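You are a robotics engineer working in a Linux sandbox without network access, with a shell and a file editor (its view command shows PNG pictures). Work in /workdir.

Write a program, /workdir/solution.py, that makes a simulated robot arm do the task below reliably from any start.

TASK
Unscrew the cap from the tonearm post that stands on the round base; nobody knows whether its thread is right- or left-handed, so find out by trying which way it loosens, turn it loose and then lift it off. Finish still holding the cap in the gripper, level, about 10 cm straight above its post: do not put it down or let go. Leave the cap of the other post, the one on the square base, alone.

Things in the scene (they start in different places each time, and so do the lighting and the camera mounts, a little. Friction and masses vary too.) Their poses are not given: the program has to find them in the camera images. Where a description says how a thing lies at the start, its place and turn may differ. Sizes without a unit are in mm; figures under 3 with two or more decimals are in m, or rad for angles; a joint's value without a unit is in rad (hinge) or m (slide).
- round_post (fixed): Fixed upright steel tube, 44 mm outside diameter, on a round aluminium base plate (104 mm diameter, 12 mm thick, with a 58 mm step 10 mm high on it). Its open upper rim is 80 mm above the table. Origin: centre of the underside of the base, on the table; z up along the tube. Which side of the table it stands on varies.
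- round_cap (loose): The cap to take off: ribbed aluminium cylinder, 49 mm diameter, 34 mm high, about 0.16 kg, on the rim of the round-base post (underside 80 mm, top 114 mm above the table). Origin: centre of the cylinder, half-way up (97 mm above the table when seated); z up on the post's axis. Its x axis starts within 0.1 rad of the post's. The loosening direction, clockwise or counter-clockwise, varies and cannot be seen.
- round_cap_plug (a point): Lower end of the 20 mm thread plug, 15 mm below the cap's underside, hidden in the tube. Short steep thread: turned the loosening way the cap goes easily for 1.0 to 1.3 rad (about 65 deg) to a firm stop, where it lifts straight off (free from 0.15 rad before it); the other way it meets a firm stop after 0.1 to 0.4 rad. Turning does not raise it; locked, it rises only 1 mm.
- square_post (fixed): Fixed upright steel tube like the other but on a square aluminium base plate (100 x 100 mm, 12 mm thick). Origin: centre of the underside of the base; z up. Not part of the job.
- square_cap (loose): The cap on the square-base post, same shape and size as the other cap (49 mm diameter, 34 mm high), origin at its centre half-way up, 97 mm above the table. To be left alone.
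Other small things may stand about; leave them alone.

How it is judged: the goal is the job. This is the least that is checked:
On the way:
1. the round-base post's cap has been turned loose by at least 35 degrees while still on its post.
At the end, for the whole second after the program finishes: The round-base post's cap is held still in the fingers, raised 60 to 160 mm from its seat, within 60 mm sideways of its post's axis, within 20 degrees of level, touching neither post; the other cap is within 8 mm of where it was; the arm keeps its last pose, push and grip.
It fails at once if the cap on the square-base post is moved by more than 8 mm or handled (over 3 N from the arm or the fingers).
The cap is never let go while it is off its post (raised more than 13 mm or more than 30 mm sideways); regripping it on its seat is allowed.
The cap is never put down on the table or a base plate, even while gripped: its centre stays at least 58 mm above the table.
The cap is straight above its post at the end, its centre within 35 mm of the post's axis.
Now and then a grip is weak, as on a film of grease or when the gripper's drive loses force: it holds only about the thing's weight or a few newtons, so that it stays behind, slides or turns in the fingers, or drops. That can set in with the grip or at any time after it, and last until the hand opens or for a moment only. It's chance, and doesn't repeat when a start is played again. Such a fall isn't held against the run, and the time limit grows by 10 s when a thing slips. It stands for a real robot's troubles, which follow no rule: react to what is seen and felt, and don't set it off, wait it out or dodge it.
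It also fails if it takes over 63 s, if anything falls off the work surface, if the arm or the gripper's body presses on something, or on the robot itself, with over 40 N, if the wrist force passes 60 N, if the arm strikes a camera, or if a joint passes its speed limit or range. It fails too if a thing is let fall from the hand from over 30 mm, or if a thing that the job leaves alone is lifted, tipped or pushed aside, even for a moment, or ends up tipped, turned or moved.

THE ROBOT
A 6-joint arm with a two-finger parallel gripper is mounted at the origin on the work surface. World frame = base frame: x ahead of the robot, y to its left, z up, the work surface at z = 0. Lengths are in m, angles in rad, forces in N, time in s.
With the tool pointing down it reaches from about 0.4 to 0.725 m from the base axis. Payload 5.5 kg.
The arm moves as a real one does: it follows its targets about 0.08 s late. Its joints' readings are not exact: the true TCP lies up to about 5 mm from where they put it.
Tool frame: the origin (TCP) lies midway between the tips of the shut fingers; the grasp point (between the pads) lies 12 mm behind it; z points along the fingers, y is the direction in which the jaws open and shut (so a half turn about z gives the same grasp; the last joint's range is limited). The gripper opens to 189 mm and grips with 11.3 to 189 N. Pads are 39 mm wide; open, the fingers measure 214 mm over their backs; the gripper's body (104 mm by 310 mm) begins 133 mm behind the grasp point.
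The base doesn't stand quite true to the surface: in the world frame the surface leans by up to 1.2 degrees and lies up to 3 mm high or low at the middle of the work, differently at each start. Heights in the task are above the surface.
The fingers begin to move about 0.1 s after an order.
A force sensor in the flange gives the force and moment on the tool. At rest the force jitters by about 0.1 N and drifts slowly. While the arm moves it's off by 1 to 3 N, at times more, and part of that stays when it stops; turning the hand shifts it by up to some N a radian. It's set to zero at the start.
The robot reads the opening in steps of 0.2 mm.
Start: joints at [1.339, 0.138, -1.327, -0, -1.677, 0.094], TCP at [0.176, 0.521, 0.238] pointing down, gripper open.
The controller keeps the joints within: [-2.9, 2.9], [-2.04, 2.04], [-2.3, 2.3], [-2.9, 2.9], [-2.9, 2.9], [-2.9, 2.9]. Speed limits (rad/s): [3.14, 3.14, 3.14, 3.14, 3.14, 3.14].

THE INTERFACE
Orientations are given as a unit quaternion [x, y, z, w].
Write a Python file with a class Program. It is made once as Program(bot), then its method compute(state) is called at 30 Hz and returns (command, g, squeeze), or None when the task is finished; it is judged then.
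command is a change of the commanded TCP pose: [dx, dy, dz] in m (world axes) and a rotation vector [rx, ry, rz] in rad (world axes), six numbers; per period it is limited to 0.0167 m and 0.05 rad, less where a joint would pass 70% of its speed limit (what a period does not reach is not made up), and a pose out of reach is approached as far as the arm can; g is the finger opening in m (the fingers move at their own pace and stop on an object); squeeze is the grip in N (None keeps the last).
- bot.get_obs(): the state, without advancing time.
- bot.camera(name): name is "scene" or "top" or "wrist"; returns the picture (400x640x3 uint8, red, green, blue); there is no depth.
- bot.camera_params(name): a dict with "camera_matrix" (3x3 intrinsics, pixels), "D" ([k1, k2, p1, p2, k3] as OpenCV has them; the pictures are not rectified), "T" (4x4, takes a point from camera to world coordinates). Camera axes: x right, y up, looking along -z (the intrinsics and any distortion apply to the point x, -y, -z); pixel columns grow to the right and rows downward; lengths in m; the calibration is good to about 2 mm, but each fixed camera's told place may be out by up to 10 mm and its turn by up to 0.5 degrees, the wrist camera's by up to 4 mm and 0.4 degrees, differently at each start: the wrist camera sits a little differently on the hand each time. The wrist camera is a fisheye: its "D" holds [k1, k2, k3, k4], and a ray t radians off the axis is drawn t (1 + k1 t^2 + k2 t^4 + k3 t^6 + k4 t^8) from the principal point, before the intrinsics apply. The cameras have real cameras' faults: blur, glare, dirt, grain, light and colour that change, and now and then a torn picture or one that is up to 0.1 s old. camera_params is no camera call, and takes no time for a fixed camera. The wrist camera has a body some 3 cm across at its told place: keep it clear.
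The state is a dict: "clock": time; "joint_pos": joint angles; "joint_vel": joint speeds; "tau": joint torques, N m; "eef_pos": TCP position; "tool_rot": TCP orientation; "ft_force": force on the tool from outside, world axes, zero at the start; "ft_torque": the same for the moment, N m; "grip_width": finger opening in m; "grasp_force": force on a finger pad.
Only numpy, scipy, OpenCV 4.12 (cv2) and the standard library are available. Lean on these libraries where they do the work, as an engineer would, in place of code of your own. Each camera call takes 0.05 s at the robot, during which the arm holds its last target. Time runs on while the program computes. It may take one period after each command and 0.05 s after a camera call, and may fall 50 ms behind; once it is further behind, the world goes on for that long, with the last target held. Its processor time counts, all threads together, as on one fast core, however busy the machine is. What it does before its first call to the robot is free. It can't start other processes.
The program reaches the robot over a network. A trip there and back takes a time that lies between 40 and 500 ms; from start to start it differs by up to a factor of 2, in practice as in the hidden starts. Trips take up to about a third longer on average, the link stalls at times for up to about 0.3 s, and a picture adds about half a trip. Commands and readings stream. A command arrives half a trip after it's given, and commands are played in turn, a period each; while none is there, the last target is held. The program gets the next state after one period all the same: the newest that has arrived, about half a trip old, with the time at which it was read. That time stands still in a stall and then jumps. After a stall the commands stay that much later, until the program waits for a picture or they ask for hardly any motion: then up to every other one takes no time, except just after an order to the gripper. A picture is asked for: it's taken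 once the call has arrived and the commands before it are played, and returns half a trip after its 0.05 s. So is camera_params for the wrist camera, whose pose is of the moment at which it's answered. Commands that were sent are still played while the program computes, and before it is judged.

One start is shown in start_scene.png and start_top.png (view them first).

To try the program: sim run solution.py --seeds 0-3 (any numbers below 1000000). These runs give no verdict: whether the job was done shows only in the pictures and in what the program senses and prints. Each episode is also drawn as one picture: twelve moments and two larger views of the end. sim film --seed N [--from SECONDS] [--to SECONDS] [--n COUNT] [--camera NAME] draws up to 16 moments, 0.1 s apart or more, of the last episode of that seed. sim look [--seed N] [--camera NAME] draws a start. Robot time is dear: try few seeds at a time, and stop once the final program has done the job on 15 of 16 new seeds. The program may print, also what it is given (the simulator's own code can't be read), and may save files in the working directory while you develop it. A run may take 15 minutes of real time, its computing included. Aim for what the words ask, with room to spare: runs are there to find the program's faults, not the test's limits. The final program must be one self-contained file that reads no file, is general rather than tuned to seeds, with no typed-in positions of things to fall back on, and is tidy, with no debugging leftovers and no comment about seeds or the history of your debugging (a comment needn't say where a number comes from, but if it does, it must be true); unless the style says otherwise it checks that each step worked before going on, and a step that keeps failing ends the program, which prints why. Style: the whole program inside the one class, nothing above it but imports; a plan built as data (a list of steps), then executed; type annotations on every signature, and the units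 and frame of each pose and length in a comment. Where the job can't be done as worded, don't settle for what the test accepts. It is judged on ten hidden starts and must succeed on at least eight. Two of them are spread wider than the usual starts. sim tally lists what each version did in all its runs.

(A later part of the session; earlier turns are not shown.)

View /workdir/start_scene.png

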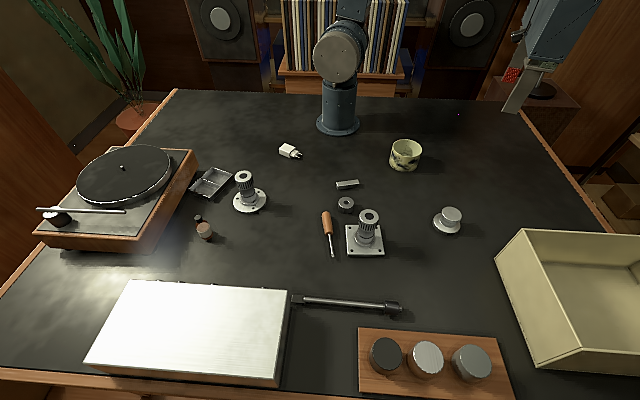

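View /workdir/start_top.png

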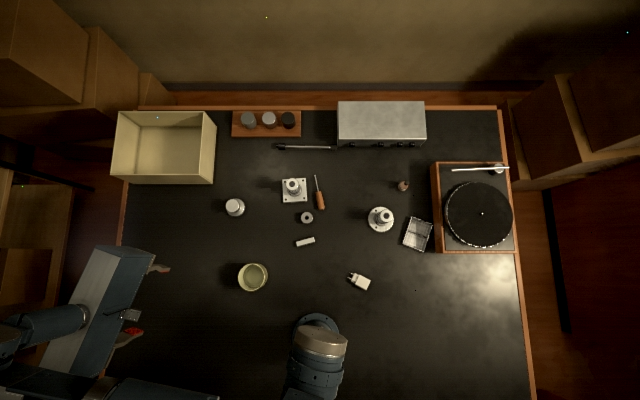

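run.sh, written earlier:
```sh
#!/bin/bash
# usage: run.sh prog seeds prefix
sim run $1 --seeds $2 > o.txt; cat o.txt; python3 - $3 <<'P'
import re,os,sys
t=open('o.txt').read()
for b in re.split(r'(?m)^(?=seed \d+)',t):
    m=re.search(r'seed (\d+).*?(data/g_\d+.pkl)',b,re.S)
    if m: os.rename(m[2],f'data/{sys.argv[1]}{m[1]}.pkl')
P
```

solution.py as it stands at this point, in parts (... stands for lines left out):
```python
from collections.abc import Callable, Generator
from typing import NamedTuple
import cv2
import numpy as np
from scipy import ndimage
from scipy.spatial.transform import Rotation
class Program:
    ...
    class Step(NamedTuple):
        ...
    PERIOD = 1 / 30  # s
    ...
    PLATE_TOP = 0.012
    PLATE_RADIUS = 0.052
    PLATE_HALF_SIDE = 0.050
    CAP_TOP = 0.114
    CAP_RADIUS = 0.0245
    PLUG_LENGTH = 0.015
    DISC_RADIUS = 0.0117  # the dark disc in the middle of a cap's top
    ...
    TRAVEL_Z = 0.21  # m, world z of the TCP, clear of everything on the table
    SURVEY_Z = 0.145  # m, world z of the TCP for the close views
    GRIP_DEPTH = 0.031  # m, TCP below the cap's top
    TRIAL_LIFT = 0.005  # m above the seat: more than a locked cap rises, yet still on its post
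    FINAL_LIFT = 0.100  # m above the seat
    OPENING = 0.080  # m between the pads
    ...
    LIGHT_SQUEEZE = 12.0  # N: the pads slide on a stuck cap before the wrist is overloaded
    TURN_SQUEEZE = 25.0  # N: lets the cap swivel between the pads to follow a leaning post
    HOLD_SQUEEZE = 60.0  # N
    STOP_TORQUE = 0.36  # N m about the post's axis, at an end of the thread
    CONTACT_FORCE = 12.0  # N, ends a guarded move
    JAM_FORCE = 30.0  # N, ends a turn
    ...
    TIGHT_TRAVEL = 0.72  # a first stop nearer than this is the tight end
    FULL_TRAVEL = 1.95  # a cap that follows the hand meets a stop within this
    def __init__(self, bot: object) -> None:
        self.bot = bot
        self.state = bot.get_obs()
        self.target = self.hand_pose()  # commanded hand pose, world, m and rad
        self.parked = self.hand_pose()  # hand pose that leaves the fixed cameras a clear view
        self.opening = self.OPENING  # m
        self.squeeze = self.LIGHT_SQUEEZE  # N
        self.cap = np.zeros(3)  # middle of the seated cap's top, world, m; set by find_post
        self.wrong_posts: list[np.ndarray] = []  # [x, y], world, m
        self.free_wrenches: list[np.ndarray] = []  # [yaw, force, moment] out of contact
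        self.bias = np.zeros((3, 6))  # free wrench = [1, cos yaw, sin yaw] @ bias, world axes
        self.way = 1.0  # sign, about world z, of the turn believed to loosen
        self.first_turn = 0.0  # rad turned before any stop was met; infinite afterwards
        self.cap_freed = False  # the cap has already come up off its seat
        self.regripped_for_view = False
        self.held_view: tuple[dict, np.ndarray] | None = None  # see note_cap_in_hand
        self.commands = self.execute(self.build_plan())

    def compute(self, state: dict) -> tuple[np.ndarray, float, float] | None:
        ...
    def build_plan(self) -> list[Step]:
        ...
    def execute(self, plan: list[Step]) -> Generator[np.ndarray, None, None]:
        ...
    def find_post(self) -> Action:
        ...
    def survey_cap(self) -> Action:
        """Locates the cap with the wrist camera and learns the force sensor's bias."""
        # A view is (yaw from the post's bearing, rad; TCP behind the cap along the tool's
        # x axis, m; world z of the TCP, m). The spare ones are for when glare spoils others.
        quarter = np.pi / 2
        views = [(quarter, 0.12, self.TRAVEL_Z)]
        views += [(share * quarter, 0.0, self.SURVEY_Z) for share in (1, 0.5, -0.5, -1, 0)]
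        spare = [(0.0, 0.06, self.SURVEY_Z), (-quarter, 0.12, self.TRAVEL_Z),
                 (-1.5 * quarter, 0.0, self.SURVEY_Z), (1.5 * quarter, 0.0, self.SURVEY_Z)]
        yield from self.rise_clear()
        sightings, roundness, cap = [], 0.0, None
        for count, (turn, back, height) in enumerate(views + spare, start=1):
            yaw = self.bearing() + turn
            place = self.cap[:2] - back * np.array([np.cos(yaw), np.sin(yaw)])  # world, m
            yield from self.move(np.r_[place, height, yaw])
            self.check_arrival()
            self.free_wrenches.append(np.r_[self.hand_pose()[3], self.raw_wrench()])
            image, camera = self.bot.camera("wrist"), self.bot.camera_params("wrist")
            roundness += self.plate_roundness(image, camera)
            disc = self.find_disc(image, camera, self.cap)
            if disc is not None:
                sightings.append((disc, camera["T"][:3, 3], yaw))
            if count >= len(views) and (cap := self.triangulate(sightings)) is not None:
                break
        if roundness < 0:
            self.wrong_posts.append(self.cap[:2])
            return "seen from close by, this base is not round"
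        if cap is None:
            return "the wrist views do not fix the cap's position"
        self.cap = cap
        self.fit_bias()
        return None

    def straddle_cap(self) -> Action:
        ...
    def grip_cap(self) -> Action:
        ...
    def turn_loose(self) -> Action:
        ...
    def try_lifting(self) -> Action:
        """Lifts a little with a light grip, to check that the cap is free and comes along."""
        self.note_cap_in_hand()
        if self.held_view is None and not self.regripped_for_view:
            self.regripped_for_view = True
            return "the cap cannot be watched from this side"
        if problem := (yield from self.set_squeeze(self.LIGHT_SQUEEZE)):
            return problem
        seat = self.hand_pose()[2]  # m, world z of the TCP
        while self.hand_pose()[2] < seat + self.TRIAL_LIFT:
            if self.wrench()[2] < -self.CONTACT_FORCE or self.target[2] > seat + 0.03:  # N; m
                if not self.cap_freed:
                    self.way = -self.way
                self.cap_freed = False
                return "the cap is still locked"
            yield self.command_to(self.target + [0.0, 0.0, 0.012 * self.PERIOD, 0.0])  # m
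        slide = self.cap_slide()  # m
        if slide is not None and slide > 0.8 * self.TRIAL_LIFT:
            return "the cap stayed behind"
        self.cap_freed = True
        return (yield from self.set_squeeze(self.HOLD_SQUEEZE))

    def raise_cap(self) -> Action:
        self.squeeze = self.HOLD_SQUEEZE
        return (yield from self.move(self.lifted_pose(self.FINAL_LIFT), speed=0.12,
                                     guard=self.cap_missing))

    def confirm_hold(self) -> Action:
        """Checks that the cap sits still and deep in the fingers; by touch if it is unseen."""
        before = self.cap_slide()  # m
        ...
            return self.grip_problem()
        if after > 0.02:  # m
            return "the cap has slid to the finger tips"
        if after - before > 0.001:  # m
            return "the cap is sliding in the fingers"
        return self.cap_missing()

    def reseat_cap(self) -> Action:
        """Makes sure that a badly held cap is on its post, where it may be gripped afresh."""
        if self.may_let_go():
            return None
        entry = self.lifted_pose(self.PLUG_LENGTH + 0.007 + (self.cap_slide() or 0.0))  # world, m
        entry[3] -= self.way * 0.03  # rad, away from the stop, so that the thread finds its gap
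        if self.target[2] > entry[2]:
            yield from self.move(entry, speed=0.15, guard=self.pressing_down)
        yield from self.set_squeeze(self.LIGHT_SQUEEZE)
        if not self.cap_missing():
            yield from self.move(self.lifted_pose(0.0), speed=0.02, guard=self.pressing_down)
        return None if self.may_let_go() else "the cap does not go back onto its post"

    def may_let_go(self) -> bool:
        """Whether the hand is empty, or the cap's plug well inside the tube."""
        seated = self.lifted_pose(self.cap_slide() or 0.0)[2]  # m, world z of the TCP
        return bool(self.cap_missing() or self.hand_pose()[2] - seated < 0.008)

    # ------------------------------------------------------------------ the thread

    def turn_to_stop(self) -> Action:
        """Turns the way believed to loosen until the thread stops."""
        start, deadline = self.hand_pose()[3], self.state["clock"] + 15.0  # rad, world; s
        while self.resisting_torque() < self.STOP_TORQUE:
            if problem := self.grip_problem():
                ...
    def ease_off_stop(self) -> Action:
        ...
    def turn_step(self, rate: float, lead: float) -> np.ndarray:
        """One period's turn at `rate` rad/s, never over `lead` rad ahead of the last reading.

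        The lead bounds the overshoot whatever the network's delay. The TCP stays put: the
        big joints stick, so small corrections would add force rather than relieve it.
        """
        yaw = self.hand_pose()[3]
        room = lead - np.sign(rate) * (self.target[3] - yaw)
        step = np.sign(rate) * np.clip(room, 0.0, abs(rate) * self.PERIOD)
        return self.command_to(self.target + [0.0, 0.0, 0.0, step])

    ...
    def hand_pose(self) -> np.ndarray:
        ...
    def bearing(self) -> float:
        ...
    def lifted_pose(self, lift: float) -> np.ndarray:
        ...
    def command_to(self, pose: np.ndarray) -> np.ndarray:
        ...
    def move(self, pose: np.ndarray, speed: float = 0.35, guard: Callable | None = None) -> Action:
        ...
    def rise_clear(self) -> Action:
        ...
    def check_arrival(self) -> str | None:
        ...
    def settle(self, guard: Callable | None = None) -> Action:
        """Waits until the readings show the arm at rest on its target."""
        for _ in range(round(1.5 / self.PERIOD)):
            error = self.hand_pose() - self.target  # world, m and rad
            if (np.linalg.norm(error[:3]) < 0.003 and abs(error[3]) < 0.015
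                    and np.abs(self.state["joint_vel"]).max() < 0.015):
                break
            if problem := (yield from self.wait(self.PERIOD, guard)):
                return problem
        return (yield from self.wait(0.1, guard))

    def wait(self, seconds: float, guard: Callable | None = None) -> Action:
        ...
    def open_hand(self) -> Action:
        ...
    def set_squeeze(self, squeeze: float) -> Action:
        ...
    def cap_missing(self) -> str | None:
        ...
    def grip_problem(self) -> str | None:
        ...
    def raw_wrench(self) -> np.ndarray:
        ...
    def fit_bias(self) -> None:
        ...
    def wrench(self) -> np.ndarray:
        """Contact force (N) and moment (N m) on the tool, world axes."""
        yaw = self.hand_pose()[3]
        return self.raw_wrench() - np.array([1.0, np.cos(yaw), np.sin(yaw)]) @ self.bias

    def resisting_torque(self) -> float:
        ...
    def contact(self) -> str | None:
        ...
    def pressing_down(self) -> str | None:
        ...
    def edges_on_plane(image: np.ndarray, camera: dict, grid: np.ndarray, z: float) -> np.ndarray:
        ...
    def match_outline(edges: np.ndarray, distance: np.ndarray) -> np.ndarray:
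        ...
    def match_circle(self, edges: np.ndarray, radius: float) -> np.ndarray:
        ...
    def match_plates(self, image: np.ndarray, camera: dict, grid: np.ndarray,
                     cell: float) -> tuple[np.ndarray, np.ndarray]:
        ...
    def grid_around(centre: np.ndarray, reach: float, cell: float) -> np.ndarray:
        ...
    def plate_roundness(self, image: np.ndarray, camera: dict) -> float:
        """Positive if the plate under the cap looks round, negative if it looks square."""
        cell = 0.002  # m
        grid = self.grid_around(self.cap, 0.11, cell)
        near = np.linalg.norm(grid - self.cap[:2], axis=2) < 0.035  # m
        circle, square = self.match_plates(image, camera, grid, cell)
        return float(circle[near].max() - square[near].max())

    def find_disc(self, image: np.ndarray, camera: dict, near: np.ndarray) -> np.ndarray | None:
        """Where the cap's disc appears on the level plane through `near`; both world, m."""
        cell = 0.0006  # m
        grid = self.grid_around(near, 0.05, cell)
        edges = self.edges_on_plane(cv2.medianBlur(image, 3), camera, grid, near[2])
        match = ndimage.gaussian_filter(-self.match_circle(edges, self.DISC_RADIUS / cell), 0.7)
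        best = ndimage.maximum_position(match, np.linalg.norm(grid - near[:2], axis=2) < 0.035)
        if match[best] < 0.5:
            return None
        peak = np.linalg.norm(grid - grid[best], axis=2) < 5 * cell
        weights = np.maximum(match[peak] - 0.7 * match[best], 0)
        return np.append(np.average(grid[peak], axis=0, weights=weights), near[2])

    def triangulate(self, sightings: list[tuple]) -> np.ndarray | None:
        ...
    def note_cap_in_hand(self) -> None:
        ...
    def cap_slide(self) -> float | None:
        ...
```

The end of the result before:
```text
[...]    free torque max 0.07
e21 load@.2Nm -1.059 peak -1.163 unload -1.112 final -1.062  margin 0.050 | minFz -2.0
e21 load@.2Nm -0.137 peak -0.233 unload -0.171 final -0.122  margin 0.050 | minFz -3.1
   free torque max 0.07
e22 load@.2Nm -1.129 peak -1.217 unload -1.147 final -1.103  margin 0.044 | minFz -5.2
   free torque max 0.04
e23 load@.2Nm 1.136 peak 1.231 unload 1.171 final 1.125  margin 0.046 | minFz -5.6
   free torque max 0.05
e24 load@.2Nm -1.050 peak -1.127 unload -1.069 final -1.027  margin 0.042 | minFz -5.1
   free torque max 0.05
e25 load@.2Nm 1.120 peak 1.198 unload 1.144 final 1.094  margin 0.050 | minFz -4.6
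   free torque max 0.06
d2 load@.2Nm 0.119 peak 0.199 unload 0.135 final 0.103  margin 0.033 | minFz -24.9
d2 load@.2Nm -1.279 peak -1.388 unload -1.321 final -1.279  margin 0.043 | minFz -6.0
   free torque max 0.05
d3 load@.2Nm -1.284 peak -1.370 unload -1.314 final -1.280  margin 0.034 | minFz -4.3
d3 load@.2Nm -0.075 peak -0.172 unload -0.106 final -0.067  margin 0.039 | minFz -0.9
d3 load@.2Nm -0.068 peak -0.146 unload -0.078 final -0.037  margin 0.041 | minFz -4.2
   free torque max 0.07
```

```bash
cd /workdir; python3 - <<'E'
t=open('solution.py').read()
def sub(a,b):
    global t
    assert t.count(a)==1,(a,t.count(a)); t=t.replace(a,b)
def block(a,b,new):
    global t
    i=t.index(a);j=t.index(b,i);t=t[:i]+new+t[j:]
block("    def reseat_cap","    # ------------------------------------------------------------------ the thread",'''    def reseat_cap(self) -> Action:
        """Makes sure that a badly held cap is on its post, where it may be gripped afresh."""
        seat = self.lifted_pose(0.0)[2]  # m, world z of the TCP
        if self.cap_missing() or self.hand_pose()[2] < seat + self.TRIAL_LIFT:
            return None
        clear = self.PLUG_LENGTH + 0.007 + (self.cap_slide() or 0.0)  # m: plug just over the rim
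        if self.target[2] > seat + clear:
            entry = self.lifted_pose(clear)  # world, m and rad
            entry[3] -= self.way * 0.03  # rad, towards the middle of the thread's free range
            yield from self.move(entry, speed=0.15, guard=self.pressing_down)
        yield from self.set_squeeze(self.LIGHT_SQUEEZE)
        if self.cap_missing():
            return None
        yield from self.move(self.lifted_pose(0.0), speed=0.02, guard=self.pressing_down)
        slide = self.cap_slide() or 0.0  # m
        if self.hand_pose()[2] - slide > seat + 0.008 and not self.cap_missing():  # m
            return "the cap does not go back onto its post"
        return None

''')
sub("slide > 0.8 * self.TRIAL_LIFT","slide > 0.9 * self.TRIAL_LIFT")
sub("# hand pose that leaves the fixed cameras a clear view","# out of the fixed cameras' way; world, m and rad")
sub("                    and np.abs(self.state[\"joint_vel\"]).max() < 0.015):","                    and np.abs(self.state[\"joint_vel\"]).max() < 0.015):  # m; rad; rad/s")
sub("            yaw = self.bearing() + turn\n","            yaw = self.bearing() + turn  # rad, world\n")
sub("        yaw = self.hand_pose()[3]\n        room","        yaw = self.hand_pose()[3]  # rad, world\n        room")
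sub("grid = self.grid_around(self.cap, 0.11, cell)","grid = self.grid_around(self.cap, 0.11, cell)  # world, m")
sub("grid = self.grid_around(near, 0.05, cell)","grid = self.grid_around(near, 0.05, cell)  # world, m")
sub("        best = ndimage.maximum_position(match, np.linalg.norm(grid - near[:2], axis=2) < 0.035)\n","        plausible = np.linalg.norm(grid - near[:2], axis=2) < 0.035  # m\n        best = ndimage.maximum_position(match, plausible)\n")
sub("    def raise_cap(self) -> Action:\n","    def raise_cap(self) -> Action:\n        \"\"\"Carries the cap straight up to its final height.\"\"\"\n")
open('solution.py','w').write(t)
E
cat solution.py; awk 'length>100' solution.py
cat > dev/inj3.py <<'E'

P1=Program
class Program(P1):
    a=True;b=True
    def try_lifting(s):
        r=yield from super().try_lifting()
        if s.a and not r:
            s.a=False;return 'INJECTED'
        return r
    def confirm_hold(s):
        r=yield from super().confirm_hold()
        if s.b:
            s.b=False;return 'INJECTED'
        return r
E

```

```bash
cd /workdir; cat solution.py dev/wrap.py dev/inj3.py > dev/t.py; dev/run.sh dev/t.py 0-1 f
```

```text
from collections.abc import Callable, Generator
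from typing import NamedTuple

import cv2
import numpy as np
from scipy import ndimage
from scipy.spatial.transform import Rotation


class Program:
    """Unscrews the cap of the round-base post and holds it 10 cm above its seat.

    Units are m, rad, s, N and N m. Poses are in the world (base) frame unless a comment
    says otherwise. The tool always points down, so a hand pose is [x, y, z, yaw]: the TCP
    position and the heading of the tool's x axis.

    Every action is a generator that yields one command per period and returns None if it
    worked, or else the reason why it did not.
    """

    Action = Generator[np.ndarray, None, str | None]

    class Step(NamedTuple):
        name: str
        action: Callable
        on_success: str | None  # name of the next step; None when the job is done
        on_failure: str
        tries: int = 5

    PERIOD = 1 / 30  # s

    # The parts, m; heights are above the table.
    PLATE_TOP = 0.012
    PLATE_RADIUS = 0.052
    PLATE_HALF_SIDE = 0.050
    CAP_TOP = 0.114
    CAP_RADIUS = 0.0245
    PLUG_LENGTH = 0.015
    DISC_RADIUS = 0.0117  # the dark disc in the middle of a cap's top

    # Motion.
    TRAVEL_Z = 0.21  # m, world z of the TCP, clear of everything on the table
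    SURVEY_Z = 0.145  # m, world z of the TCP for the close views
    GRIP_DEPTH = 0.031  # m, TCP below the cap's top
    TRIAL_LIFT = 0.005  # m above the seat: more than a locked cap rises, yet still on its post
    FINAL_LIFT = 0.100  # m above the seat
    OPENING = 0.080  # m between the pads

    # Forces.
    LIGHT_SQUEEZE = 12.0  # N: the pads slide on a stuck cap before the wrist is overloaded
    TURN_SQUEEZE = 25.0  # N: lets the cap swivel between the pads to follow a leaning post
    HOLD_SQUEEZE = 60.0  # N
    STOP_TORQUE = 0.36  # N m about the post's axis, at an end of the thread
    CONTACT_FORCE = 12.0  # N, ends a guarded move
    JAM_FORCE = 30.0  # N, ends a turn

    # The thread, rad.
    TIGHT_TRAVEL = 0.72  # a first stop nearer than this is the tight end
    FULL_TRAVEL = 1.95  # a cap that follows the hand meets a stop within this

    def __init__(self, bot: object) -> None:
        self.bot = bot
        self.state = bot.get_obs()
        self.target = self.hand_pose()  # commanded hand pose, world, m and rad
        self.parked = self.hand_pose()  # out of the fixed cameras' way; world, m and rad
        self.opening = self.OPENING  # m
        self.squeeze = self.LIGHT_SQUEEZE  # N
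        self.cap = np.zeros(3)  # middle of the seated cap's top, world, m; set by find_post
        self.wrong_posts: list[np.ndarray] = []  # [x, y], world, m
        self.free_wrenches: list[np.ndarray] = []  # [yaw, force, moment] out of contact
        self.bias = np.zeros((3, 6))  # free wrench = [1, cos yaw, sin yaw] @ bias, world axes
        self.way = 1.0  # sign, about world z, of the turn believed to loosen
        self.first_turn = 0.0  # rad turned before any stop was met; infinite afterwards
        self.cap_freed = False  # the cap has already come up off its seat
        self.regripped_for_view = False
        self.held_view: tuple[dict, np.ndarray] | None = None  # see note_cap_in_hand
        self.commands = self.execute(self.build_plan())

    def compute(self, state: dict) -> tuple[np.ndarray, float, float] | None:
        self.state = state
        command = next(self.commands, None)
        return None if command is None else (command, self.opening, self.squeeze)

    # ------------------------------------------------------------------ the plan

    def build_plan(self) -> list[Step]:
        return [
            self.Step("find post", self.find_post, "survey cap", "find post"),
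            self.Step("survey cap", self.survey_cap, "straddle cap", "find post", tries=3),
            self.Step("straddle cap", self.straddle_cap, "grip cap", "survey cap", tries=3),
            self.Step("grip cap", self.grip_cap, "turn loose", "straddle cap"),
            self.Step("turn loose", self.turn_loose, "try lifting", "straddle cap"),
            self.Step("try lifting", self.try_lifting, "raise cap", "reseat cap", tries=6),
            self.Step("raise cap", self.raise_cap, "confirm hold", "reseat cap"),
            self.Step("confirm hold", self.confirm_hold, None, "reseat cap"),
            self.Step("reseat cap", self.reseat_cap, "straddle cap", "raise cap", tries=3),
        ]

    def execute(self, plan: list[Step]) -> Generator[np.ndarray, None, None]:
        steps = {step.name: step for step in plan}
        failures = dict.fromkeys(steps, 0)
        name = plan[0].name
        while name is not None:
            step = steps[name]
            problem = yield from step.action()
            if problem:
                failures[name] += 1
                if failures[name] >= step.tries:
                    print(f"Giving up: '{name}' failed {step.tries} times: {problem}")
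                    return
                print(f"{self.state['clock']:.1f} s: '{name}' failed: {problem}")
            name = step.on_failure if problem else step.on_success
        turn = "counter-clockwise" if self.way > 0 else "clockwise"
        print(f"Done: the cap loosened {turn} and is held above its post.")

    # ------------------------------------------------------------------ the steps

    def find_post(self) -> Action:
        """Finds, to about 1 cm, where both fixed cameras see a cap above a round plate."""
        if not np.allclose(self.target, self.parked):
            yield from self.rise_clear()
            yield from self.move(self.parked)
        cell = 0.003  # m
        grid = np.dstack(np.mgrid[0.15:0.85:cell, -0.6:0.6:cell])  # the work area, world, m
        evidence = np.zeros(grid.shape[:2])
        for name in ("top", "scene"):
            image, camera = self.bot.camera(name), self.bot.camera_params(name)
            edges = self.edges_on_plane(image, camera, grid, self.CAP_TOP)
            cap = (self.match_circle(edges, self.CAP_RADIUS / cell)
                   - self.match_circle(edges, self.DISC_RADIUS / cell)) / 2
            cap = ndimage.maximum_filter(cap, 3)
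            # The maximum filter allows for the error in each camera's pose.
            circle, square = (ndimage.maximum_filter(plate + cap, 9) / 4
                              for plate in self.match_plates(image, camera, grid, cell))
            evidence += 2 * circle - square
        evidence = ndimage.gaussian_filter(evidence, 2)
        for place in self.wrong_posts:
            evidence[np.linalg.norm(grid - place, axis=2) < self.PLATE_RADIUS] = 0
        best = ndimage.maximum_position(evidence)
        if evidence[best] < 0.4:
            return "no capped post on a round base is in sight"
        self.cap = np.append(grid[best], self.CAP_TOP)
        return None

    def survey_cap(self) -> Action:
        """Locates the cap with the wrist camera and learns the force sensor's bias."""
        # A view is (yaw from the post's bearing, rad; TCP behind the cap along the tool's
        # x axis, m; world z of the TCP, m). The spare ones are for when glare spoils others.
        quarter = np.pi / 2
        views = [(quarter, 0.12, self.TRAVEL_Z)]
        views += [(share * quarter, 0.0, self.SURVEY_Z) for share in (1, 0.5, -0.5, -1, 0)]
        spare = [(0.0, 0.06, self.SURVEY_Z), (-quarter, 0.12, self.TRAVEL_Z),
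                 (-1.5 * quarter, 0.0, self.SURVEY_Z), (1.5 * quarter, 0.0, self.SURVEY_Z)]
        yield from self.rise_clear()
        sightings, roundness, cap = [], 0.0, None
        for count, (turn, back, height) in enumerate(views + spare, start=1):
            yaw = self.bearing() + turn  # rad, world
            place = self.cap[:2] - back * np.array([np.cos(yaw), np.sin(yaw)])  # world, m
            yield from self.move(np.r_[place, height, yaw])
            self.check_arrival()
            self.free_wrenches.append(np.r_[self.hand_pose()[3], self.raw_wrench()])
            image, camera = self.bot.camera("wrist"), self.bot.camera_params("wrist")
            roundness += self.plate_roundness(image, camera)
            disc = self.find_disc(image, camera, self.cap)
            if disc is not None:
                sightings.append((disc, camera["T"][:3, 3], yaw))
            if count >= len(views) and (cap := self.triangulate(sightings)) is not None:
                break
        if roundness < 0:
            self.wrong_posts.append(self.cap[:2])
            return "seen from close by, this base is not round"
        if cap is None:
            return "the wrist views do not fix the cap's position"
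        self.cap = cap
        self.fit_bias()
        return None

    def straddle_cap(self) -> Action:
        """Puts the open fingers round the cap, with the last joint near mid-range."""
        yield from self.open_hand()
        pose = np.r_[self.cap[:2], self.cap[2] - self.GRIP_DEPTH, self.bearing()]  # world, m, rad
        return (yield from self.move(pose, speed=0.08, guard=self.contact)) or self.check_arrival()

    def grip_cap(self) -> Action:
        """Closes lightly, and squeezes harder once the cap is between both pads."""
        self.opening = 0.0
        return ((yield from self.set_squeeze(self.LIGHT_SQUEEZE))
                or (yield from self.set_squeeze(self.TURN_SQUEEZE)))

    def turn_loose(self) -> Action:
        """Turns to the loose end of the thread; an early first stop means the other way."""
        if self.cap_freed:
            return None
        start = self.hand_pose()[3]  # rad, world
        problem = yield from self.turn_to_stop()
        self.first_turn += abs(self.hand_pose()[3] - start)
        if problem:
            return problem
        tight_end, self.first_turn = self.first_turn < self.TIGHT_TRAVEL, np.inf
        if tight_end:
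            self.way = -self.way
            problem = yield from self.turn_to_stop()
        return problem or (yield from self.ease_off_stop())

    def try_lifting(self) -> Action:
        """Lifts a little with a light grip, to check that the cap is free and comes along."""
        self.note_cap_in_hand()
        if self.held_view is None and not self.regripped_for_view:
            self.regripped_for_view = True
            return "the cap cannot be watched from this side"
        if problem := (yield from self.set_squeeze(self.LIGHT_SQUEEZE)):
            return problem
        seat = self.hand_pose()[2]  # m, world z of the TCP
        while self.hand_pose()[2] < seat + self.TRIAL_LIFT:
            if self.wrench()[2] < -self.CONTACT_FORCE or self.target[2] > seat + 0.03:  # N; m
                if not self.cap_freed:
                    self.way = -self.way
                self.cap_freed = False
                return "the cap is still locked"
            yield self.command_to(self.target + [0.0, 0.0, 0.012 * self.PERIOD, 0.0])  # m
        slide = self.cap_slide()  # m
        if slide is not None and slide > 0.9 * self.TRIAL_LIFT:
            return "the cap stayed behind"
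        self.cap_freed = True
        return (yield from self.set_squeeze(self.HOLD_SQUEEZE))

    def raise_cap(self) -> Action:
        """Carries the cap straight up to its final height."""
        self.squeeze = self.HOLD_SQUEEZE
        return (yield from self.move(self.lifted_pose(self.FINAL_LIFT), speed=0.12,
                                     guard=self.cap_missing))

    def confirm_hold(self) -> Action:
        """Checks that the cap sits still and deep in the fingers; by touch if it is unseen."""
        before = self.cap_slide()  # m
        if problem := (yield from self.wait(0.3, guard=self.cap_missing)):
            return problem
        after = self.cap_slide()  # m
        if before is None or after is None:
            return self.grip_problem()
        if after > 0.02:  # m
            return "the cap has slid to the finger tips"
        if after - before > 0.001:  # m
            return "the cap is sliding in the fingers"
        return self.cap_missing()

    def reseat_cap(self) -> Action:
        """Makes sure that a badly held cap is on its post, where it may be gripped afresh."""
        seat = self.lifted_pose(0.0)[2]  # m, world z of the TCP
        if self.cap_missing() or self.hand_pose()[2] < seat + self.TRIAL_LIFT:
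            return None
        clear = self.PLUG_LENGTH + 0.007 + (self.cap_slide() or 0.0)  # m: plug just over the rim
        if self.target[2] > seat + clear:
            entry = self.lifted_pose(clear)  # world, m and rad
            entry[3] -= self.way * 0.03  # rad, towards the middle of the thread's free range
            yield from self.move(entry, speed=0.15, guard=self.pressing_down)
        yield from self.set_squeeze(self.LIGHT_SQUEEZE)
        if self.cap_missing():
            return None
        yield from self.move(self.lifted_pose(0.0), speed=0.02, guard=self.pressing_down)
        slide = self.cap_slide() or 0.0  # m
        if self.hand_pose()[2] - slide > seat + 0.008 and not self.cap_missing():  # m
            return "the cap does not go back onto its post"
        return None

    # ------------------------------------------------------------------ the thread

    def turn_to_stop(self) -> Action:
        """Turns the way believed to loosen until the thread stops."""
        start, deadline = self.hand_pose()[3], self.state["clock"] + 15.0  # rad, world; s
        while self.resisting_torque() < self.STOP_TORQUE:
            if problem := self.grip_problem():
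                return problem
            if np.linalg.norm(self.wrench()[:3]) > self.JAM_FORCE or self.state["clock"] > deadline:
                return "the cap jams"
            if self.way * (self.hand_pose()[3] - start) > self.FULL_TRAVEL:
                return "no stop was felt, so the fingers are slipping round the cap"
            yield self.turn_step(self.way * 0.4, lead=0.10)
        return None

    def ease_off_stop(self) -> Action:
        """Turns back just far enough to take the load off the stop."""
        yield from self.settle()
        start, deadline = self.hand_pose()[3], self.state["clock"] + 4.0  # rad, world; s
        while (self.resisting_torque() > self.STOP_TORQUE / 2 and self.state["clock"] < deadline
               and abs(self.target[3] - start) < 0.2):  # rad
            yield self.turn_step(-self.way * 0.25, lead=0.05)
        yield from self.settle()
        return self.grip_problem()

    def turn_step(self, rate: float, lead: float) -> np.ndarray:
        """One period's turn at `rate` rad/s, never over `lead` rad ahead of the last reading.

        The lead bounds the overshoot whatever the network's delay. The TCP stays put: the
        big joints stick, so small corrections would add force rather than relieve it.
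        """
        yaw = self.hand_pose()[3]  # rad, world
        room = lead - np.sign(rate) * (self.target[3] - yaw)
        step = np.sign(rate) * np.clip(room, 0.0, abs(rate) * self.PERIOD)
        return self.command_to(self.target + [0.0, 0.0, 0.0, step])

    # ------------------------------------------------------------------ motion

    def hand_pose(self) -> np.ndarray:
        """Measured [x, y, z, yaw], world, m and rad; yaw lies within pi of the TCP's bearing."""
        position = self.state["eef_pos"]
        axis = Rotation.from_quat(self.state["tool_rot"]).apply([1.0, 0.0, 0.0])
        radial = complex(position[0], position[1])
        return np.append(position, np.angle(radial) + np.angle(complex(axis[0], axis[1]) / radial))

    def bearing(self) -> float:
        """Heading from the robot's base to the post, world, rad."""
        return float(np.arctan2(self.cap[1], self.cap[0]))

    def lifted_pose(self, lift: float) -> np.ndarray:
        """Hand pose (world, m and rad) that holds the cap `lift` m above its seat."""
        return np.r_[self.cap[:2], self.cap[2] - self.GRIP_DEPTH + lift, self.target[3]]

    def command_to(self, pose: np.ndarray) -> np.ndarray:
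        """The command that takes the target to the hand pose `pose` (world, m and rad)."""
        change, self.target = pose - self.target, pose
        return np.r_[change[:3], 0.0, 0.0, change[3]]

    def move(self, pose: np.ndarray, speed: float = 0.35, guard: Callable | None = None) -> Action:
        """Moves to the hand pose `pose` (world, m and rad) on an arc round the robot's base.

        `speed` is the peak in m/s. The move ends early if `guard` names a problem.
        """
        # Cylindrical poses: [radius m, bearing rad, z m, yaw rad], world.
        start, end = (np.r_[np.hypot(p[0], p[1]), np.arctan2(p[1], p[0]), p[2:]]
                      for p in (self.target, pose))
        change = end - start
        length = np.linalg.norm(change[:3] * [1.0, max(start[0], end[0]), 1.0])  # m
        duration = 1.5 * max(length / speed, abs(change[3]) / 1.35, 0.25)  # s
        for phase in np.linspace(0, 1, int(duration / self.PERIOD) + 2)[1:]:
            radius, bearing, z, yaw = start + change * phase**2 * (3 - 2 * phase)
            yield self.command_to(np.r_[radius * np.cos(bearing), radius * np.sin(bearing), z, yaw])
            if guard and (problem := guard()):
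                return problem
        return (yield from self.settle(guard))

    def rise_clear(self) -> Action:
        if self.target[2] < self.TRAVEL_Z:
            yield from self.move(np.r_[self.target[:2], self.TRAVEL_Z, self.target[3]])

    def check_arrival(self) -> str | None:
        """After a move that fell short, counts further moves from where the hand really is."""
        if np.linalg.norm(self.hand_pose()[:3] - self.target[:3]) < 0.003:  # m
            return None
        self.target = self.hand_pose()
        return "the hand did not reach its target"

    def settle(self, guard: Callable | None = None) -> Action:
        """Waits until the readings show the arm at rest on its target."""
        for _ in range(round(1.5 / self.PERIOD)):
            error = self.hand_pose() - self.target  # world, m and rad
            if (np.linalg.norm(error[:3]) < 0.003 and abs(error[3]) < 0.015
                    and np.abs(self.state["joint_vel"]).max() < 0.015):  # m; rad; rad/s
                break
            if problem := (yield from self.wait(self.PERIOD, guard)):
                return problem
        return (yield from self.wait(0.1, guard))

    def wait(self, seconds: float, guard: Callable | None = None) -> Action:
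        for _ in range(round(seconds / self.PERIOD)):
            yield np.zeros(6)
            if guard and (problem := guard()):
                return problem
        return None

    # ------------------------------------------------------------------ gripper and touch

    def open_hand(self) -> Action:
        self.opening = self.OPENING
        for _ in range(round(2.0 / self.PERIOD)):
            if self.state["grip_width"] > self.OPENING - 0.005:  # m
                break
            yield np.zeros(6)

    def set_squeeze(self, squeeze: float) -> Action:
        """Orders a grip of `squeeze` N and waits until the pads report it."""
        self.squeeze = squeeze
        for _ in range(round(1.5 / self.PERIOD)):
            yield np.zeros(6)
            if not self.grip_problem() and self.state["grasp_force"] < 1.3 * squeeze:
                break
        return self.grip_problem()

    def cap_missing(self) -> str | None:
        missing = abs(self.state["grip_width"] - 2 * self.CAP_RADIUS) > 0.003  # m
        return "the cap is not between the pads" if missing else None

    def grip_problem(self) -> str | None:
        weak = self.state["grasp_force"] < 0.6 * self.squeeze
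        return self.cap_missing() or ("the grip has lost its force" if weak else None)

    def raw_wrench(self) -> np.ndarray:
        return np.r_[self.state["ft_force"], self.state["ft_torque"]]

    def fit_bias(self) -> None:
        """Fits the sensor's offset, part of which turns with the hand."""
        samples = np.array(self.free_wrenches)
        yaw = samples[:, 0]
        terms = np.column_stack([np.ones_like(yaw), np.cos(yaw), np.sin(yaw)])
        self.bias = np.linalg.lstsq(terms, samples[:, 1:])[0]

    def wrench(self) -> np.ndarray:
        """Contact force (N) and moment (N m) on the tool, world axes."""
        yaw = self.hand_pose()[3]
        return self.raw_wrench() - np.array([1.0, np.cos(yaw), np.sin(yaw)]) @ self.bias

    def resisting_torque(self) -> float:
        """Moment against the believed loosening turn, N m."""
        return float(-self.way * self.wrench()[5])

    def contact(self) -> str | None:
        pressed = np.linalg.norm(self.wrench()[:3]) > self.CONTACT_FORCE
        return "the hand ran into something" if pressed else None

    def pressing_down(self) -> str | None:
        return "the hand presses down" if self.wrench()[2] > self.CONTACT_FORCE else None

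    # ------------------------------------------------------------------ vision

    @staticmethod
    def edges_on_plane(image: np.ndarray, camera: dict, grid: np.ndarray, z: float) -> np.ndarray:
        """Brightness gradient on the level plane at `z`, at the [x, y] of `grid` (world, m).

        Every clear edge gets a length near 1, so matching hardly depends on the light.
        """
        points = np.column_stack([grid.reshape(-1, 2), np.full(grid.size // 2, z)])
        rays = (points - camera["T"][:3, 3]) @ camera["T"][:3, :3] * [1, -1, -1]  # OpenCV's axes
        ideal = (rays[:, :2] / rays[:, 2:])[None]
        matrix, distortion = camera["camera_matrix"], camera["D"]
        grey = cv2.cvtColor(image, cv2.COLOR_RGB2GRAY).astype(np.float32)
        if len(distortion) == 4:
            pixels = cv2.fisheye.distortPoints(ideal, matrix, distortion)
        else:
            grey, pixels = cv2.undistort(grey, matrix, distortion), cv2.transform(ideal, matrix[:2])
        plane = cv2.remap(grey, pixels.reshape(grid.shape).astype(np.float32), None,
                          cv2.INTER_LINEAR, borderMode=cv2.BORDER_REPLICATE)
        gradient = np.array(np.gradient(cv2.GaussianBlur(plane, (0, 0), 0.9)))
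        strength = np.hypot(*gradient)
        return gradient / (strength + 3 * np.median(strength) + 0.1)

    @staticmethod
    def match_outline(edges: np.ndarray, distance: np.ndarray) -> np.ndarray:
        """Match at each cell, 1 (bright shape) to -1 (dark), of a signed distance in cells."""
        weight = np.exp(-distance**2)
        return -sum(cv2.filter2D(edge, -1, normal * weight / weight.sum())
                    for edge, normal in zip(edges, np.gradient(distance)))

    def match_circle(self, edges: np.ndarray, radius: float) -> np.ndarray:
        """Match of a circle of `radius` cells."""
        reach = int(radius) + 4
        u, v = np.mgrid[-reach:reach + 1, -reach:reach + 1]
        return self.match_outline(edges, np.hypot(u, v) - radius)

    def match_plates(self, image: np.ndarray, camera: dict, grid: np.ndarray,
                     cell: float) -> tuple[np.ndarray, np.ndarray]:
        """Matches of the round and the square plate over `grid` (world, m; `cell` m apart)."""
        edges = self.edges_on_plane(image, camera, grid, self.PLATE_TOP)
        half = self.PLATE_HALF_SIDE / cell  # cells
        reach = int(half * np.sqrt(2)) + 4
        u, v = np.mgrid[-reach:reach + 1, -reach:reach + 1]
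        turned = [(u + 1j * v) * np.exp(1j * angle) for angle in np.arange(10) * np.pi / 20]
        squares = [self.match_outline(edges, np.maximum(abs(w.real), abs(w.imag)) - half)
                   for w in turned]
        return self.match_circle(edges, self.PLATE_RADIUS / cell), np.max(squares, axis=0)

    @staticmethod
    def grid_around(centre: np.ndarray, reach: float, cell: float) -> np.ndarray:
        """Points [x, y], `cell` apart and up to `reach` from `centre`; world, m."""
        return np.dstack(np.mgrid[-reach:reach:cell, -reach:reach:cell]) + centre[:2]

    def plate_roundness(self, image: np.ndarray, camera: dict) -> float:
        """Positive if the plate under the cap looks round, negative if it looks square."""
        cell = 0.002  # m
        grid = self.grid_around(self.cap, 0.11, cell)  # world, m
        near = np.linalg.norm(grid - self.cap[:2], axis=2) < 0.035  # m
        circle, square = self.match_plates(image, camera, grid, cell)
        return float(circle[near].max() - square[near].max())

    def find_disc(self, image: np.ndarray, camera: dict, near: np.ndarray) -> np.ndarray | None:
        """Where the cap's disc appears on the level plane through `near`; both world, m."""
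        cell = 0.0006  # m
        grid = self.grid_around(near, 0.05, cell)  # world, m
        edges = self.edges_on_plane(cv2.medianBlur(image, 3), camera, grid, near[2])
        match = ndimage.gaussian_filter(-self.match_circle(edges, self.DISC_RADIUS / cell), 0.7)
        plausible = np.linalg.norm(grid - near[:2], axis=2) < 0.035  # m
        best = ndimage.maximum_position(match, plausible)
        if match[best] < 0.5:
            return None
        peak = np.linalg.norm(grid - grid[best], axis=2) < 5 * cell
        weights = np.maximum(match[peak] - 0.7 * match[best], 0)
        return np.append(np.average(grid[peak], axis=0, weights=weights), near[2])

    def triangulate(self, sightings: list[tuple]) -> np.ndarray | None:
        """The middle of the cap's top (world, m), or None if the sightings leave it unsure.

        A sighting is (disc position, camera position, hand yaw), world, m and rad. The error
        of the camera's mount shifts each one by the same vector in the tool frame, which is
        solved for as well. Sightings that disagree with the rest are dropped.
        """
        noise, spread = 0.0003, 0.01  # m: of a sighting, and of the unknowns beforehand
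        blocks, offsets = [], []
        for disc, eye, yaw in sightings:
            slope = (disc - eye)[:2] / (eye - disc)[2]
            turn = Rotation.from_euler("z", yaw).as_matrix()[:2, :2]
            blocks.append(np.column_stack([np.eye(2), slope, turn]))
            offsets.append((disc - self.cap)[:2])
        while len(blocks) >= 4:
            model, seen = np.vstack(blocks), np.concatenate(offsets)
            covariance = np.linalg.inv(model.T @ model / noise**2 + np.eye(5) / spread**2)
            solution = covariance @ model.T @ seen / noise**2
            misses = np.linalg.norm((model @ solution - seen).reshape(-1, 2), axis=1)
            if misses.max() < 4 * noise:
                sure = np.sqrt(np.diag(covariance))[:3] < [0.0003, 0.0003, 0.002]  # m
                return self.cap + solution[:3] if sure.all() else None
            del blocks[misses.argmax()], offsets[misses.argmax()]
        return None

    def note_cap_in_hand(self) -> None:
        """Remembers the wrist camera's pose and where it sees the gripped cap (world, m)."""
        image, camera = self.bot.camera("wrist"), self.bot.camera_params("wrist")
        disc = self.find_disc(image, camera, self.cap)
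        self.held_view = None if disc is None else (camera, disc)

    def cap_slide(self) -> float | None:
        """How far the cap has slid along the tool's z axis, m; None if it cannot be seen.

        The camera rides on the hand, so a firmly held cap keeps its place in the picture.
        """
        if self.held_view is None:
            return None
        camera, noted = self.held_view
        disc = self.find_disc(self.bot.camera("wrist"), camera, noted)
        self.state = self.bot.get_obs()
        if disc is None:
            return None
        then, now = noted - camera["T"][:3, 3], disc - camera["T"][:3, 3]  # world axes, m
        return float(-then[2] * (np.linalg.norm(then[:2]) / np.linalg.norm(now[:2]) - 1))
```

```text
seed 0: ran (40.53 s, 0.24 s of it while the program computed)
  peaks (forces smoothed over 0.04 s; joint_speed as a share of its limit): {'wrist_N': 33.46, 'joint_speed': 0.43}
  printed:
    19.9 s: 'try lifting' failed: the cap cannot be watched from this side
    26.0 s: 'try lifting' failed: INJECTED
    34.7 s: 'confirm hold' failed: INJECTED
    37.0 s: 'reseat cap' failed: the cap does not go back onto its post
    Done: the cap loosened counter-clockwise and is held above its post.
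    0.45 | 0.29 | 0.30 | 0.35 | 0.33 | 0.31 | tri 4 None | 0.57 | tri 5 [ 0.0059 -0.0013  0.004 ] | 25.8s slide -1.8 | 26.4s slide -1.4 | 29.0s slide 2.8 | 32.7s slide -2.1 | 34.2s slide -2.9 | 34.7s slide -2.9 | 34.9s slide -3.0 | 37.0s slide -7.9 | 38.5s slide -10.5 | 39.1s slide -10.5
    cap [0.4739 0.1307 0.118 ] end [0.4741 0.1307 0.1874 0.2391] w 0.0481 maxMz 1.37
    data/g_1799188736356942.pkl
seed 1: ran (40.84 s, 0.25 s of it while the program computed)
  peaks (forces smoothed over 0.04 s; joint_speed as a share of its limit): {'wrist_N': 33.12, 'joint_speed': 0.42}
  printed:
    22.2 s: 'try lifting' failed: INJECTED
    27.0 s: 'grip cap' failed: the cap is not between the pads
    31.8 s: 'confirm hold' failed: INJECTED
    Done: the cap loosened counter-clockwise and is held above its post.
    0.56 | 0.30 | 0.34 | 0.40 | 0.38 | 0.35 | tri 6 [ 0.0036 -0.0054 -0.0009] | 22.2s slide -0.8 | 22.4s slide -0.5 | 23.5s slide 1.0 | 29.6s slide 1.5 | 31.3s slide 1.5 | 31.8s slide 1.5 | 31.9s slide 1.5 | 34.6s slide 1.4 | 37.1s slide 0.1 | 38.8s slide 0.2 | 39.4s slide 0.1
    cap [ 0.6936 -0.1014  0.1131] end [ 0.6937 -0.1011  0.1825 -0.145 ] w 0.0481 maxMz 1.14
    data/g_1799188743067792.pkl
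seed 0 drawn, picture: /workdir/pics/film_36_0.png
seed 1 drawn, picture: /workdir/pics/film_36_1.png
2 run
```

```bash
cd /workdir; python3 dev/plot.py data/f0.pkl 22; python3 dev/plot.py data/f1.pkl 19 99 p2.png; sim film --seed 1 --from 22.5 --to 28.5 --n 12 --camera wrist
```

View /workdir/p.png

View /workdir/p2.png

```text
picture: /workdir/pics/part_1_1.png
```

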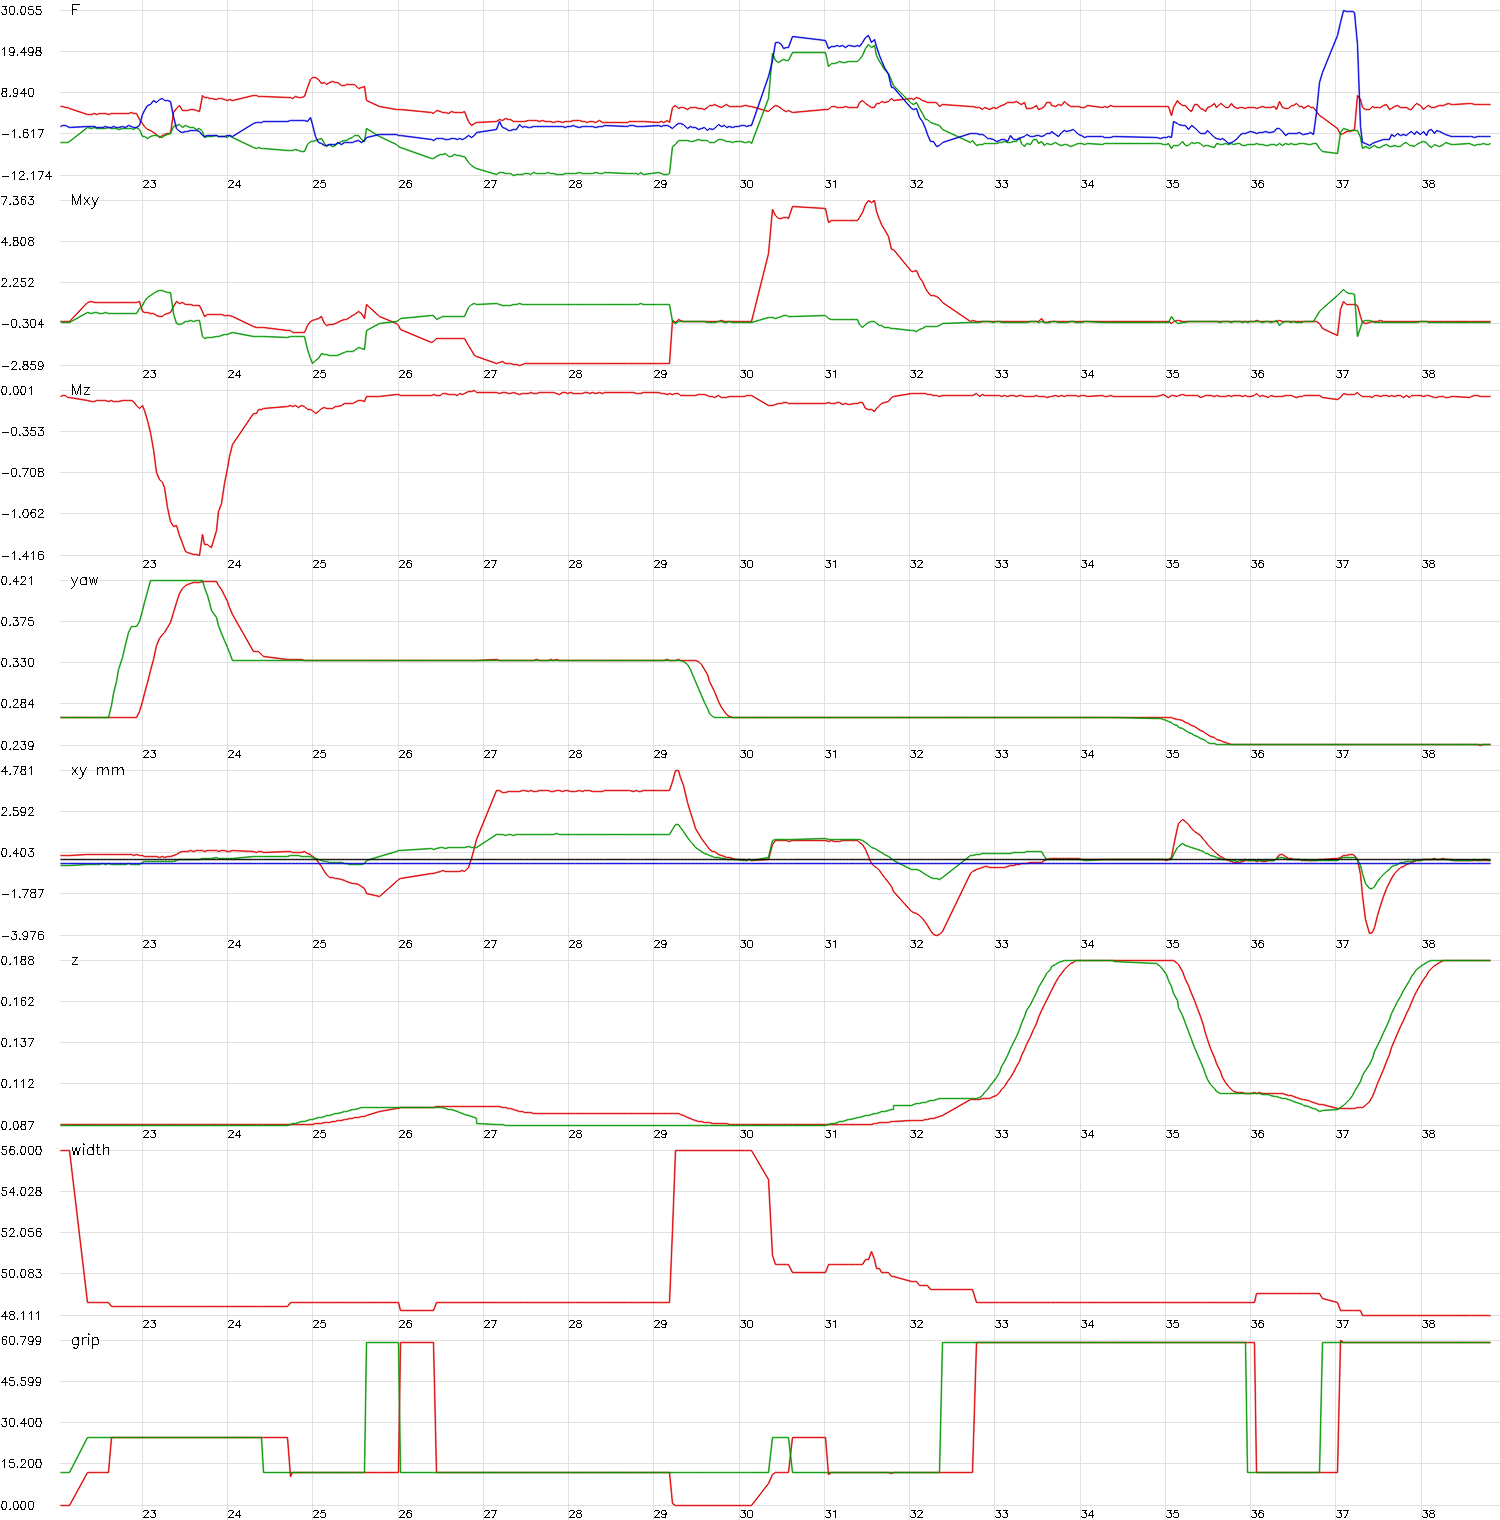

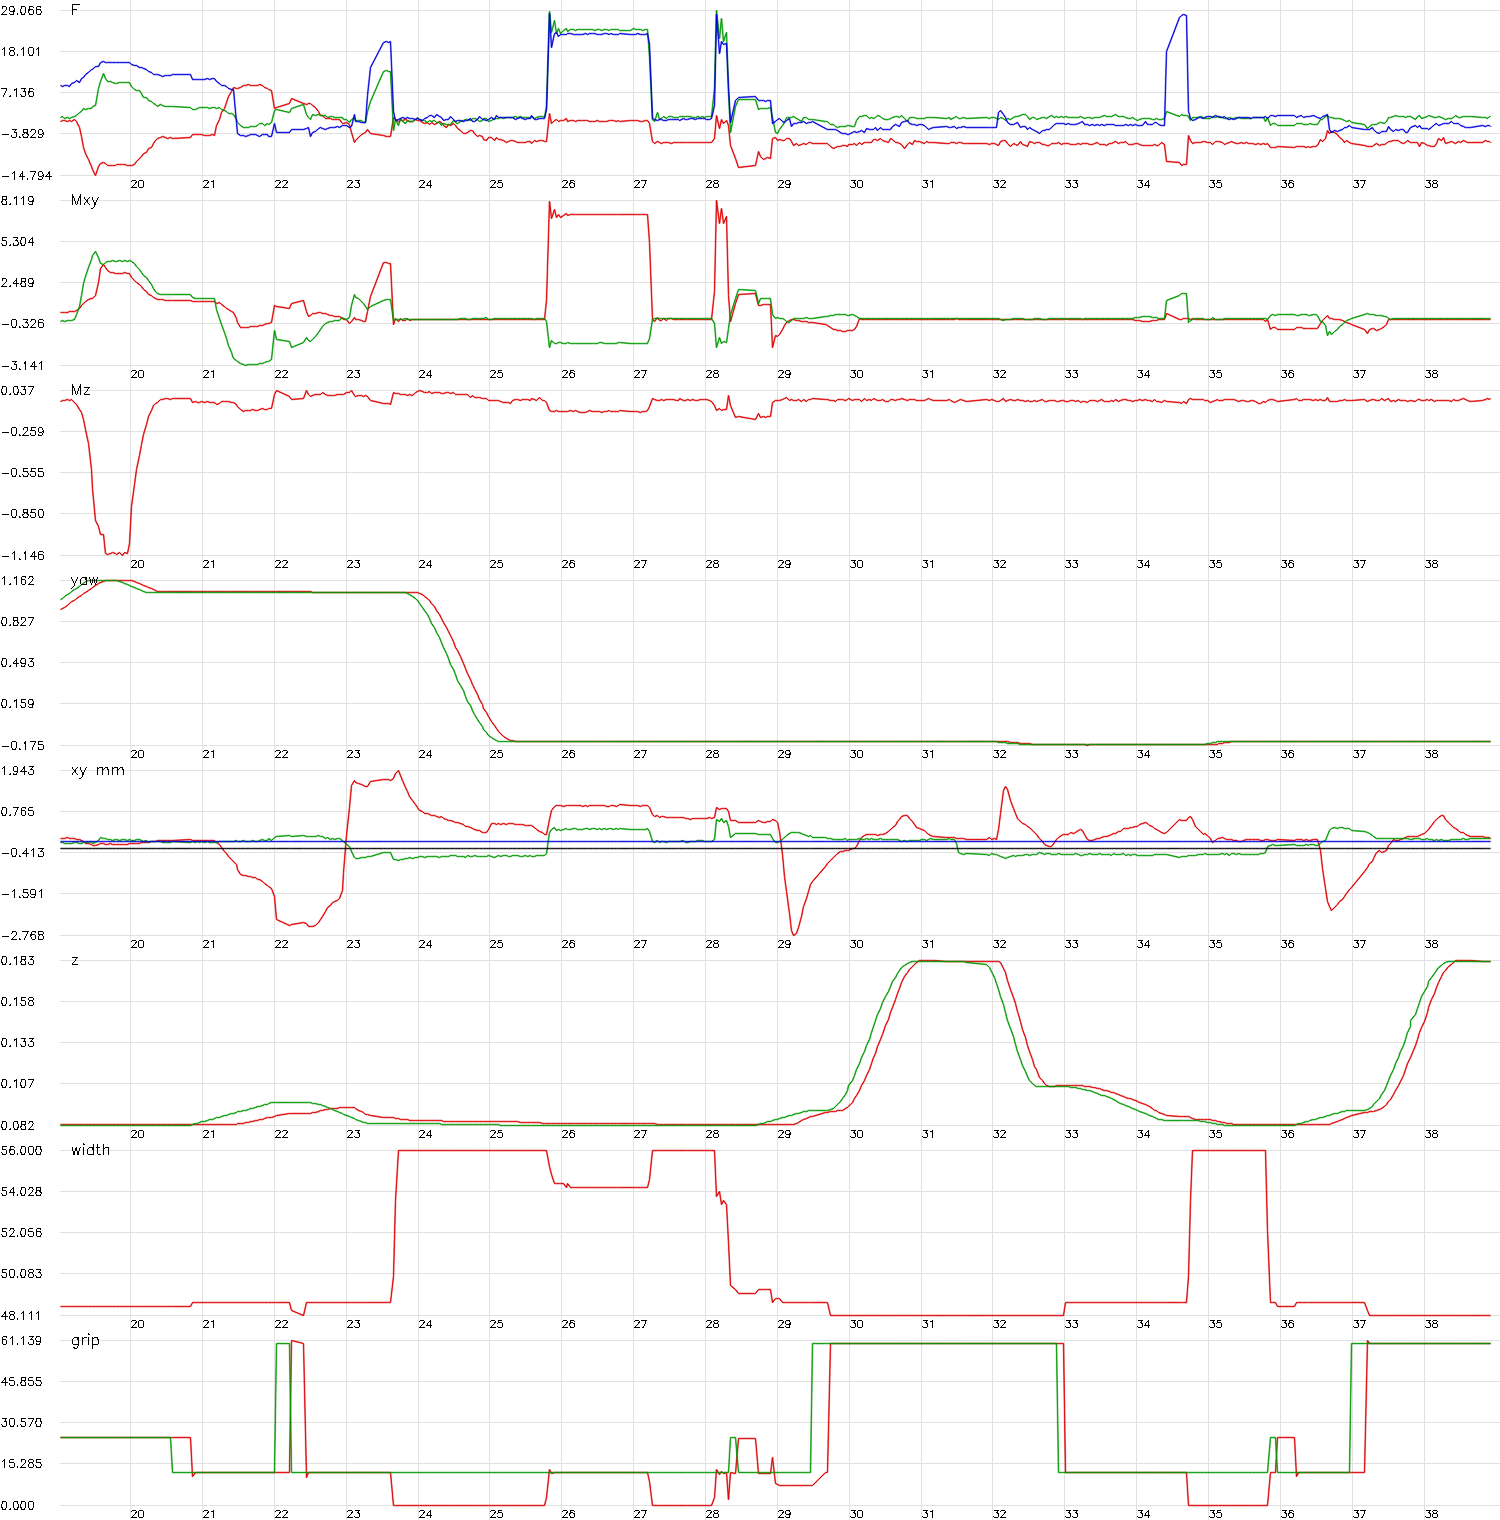

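View /workdir/pics/part_1_1.png

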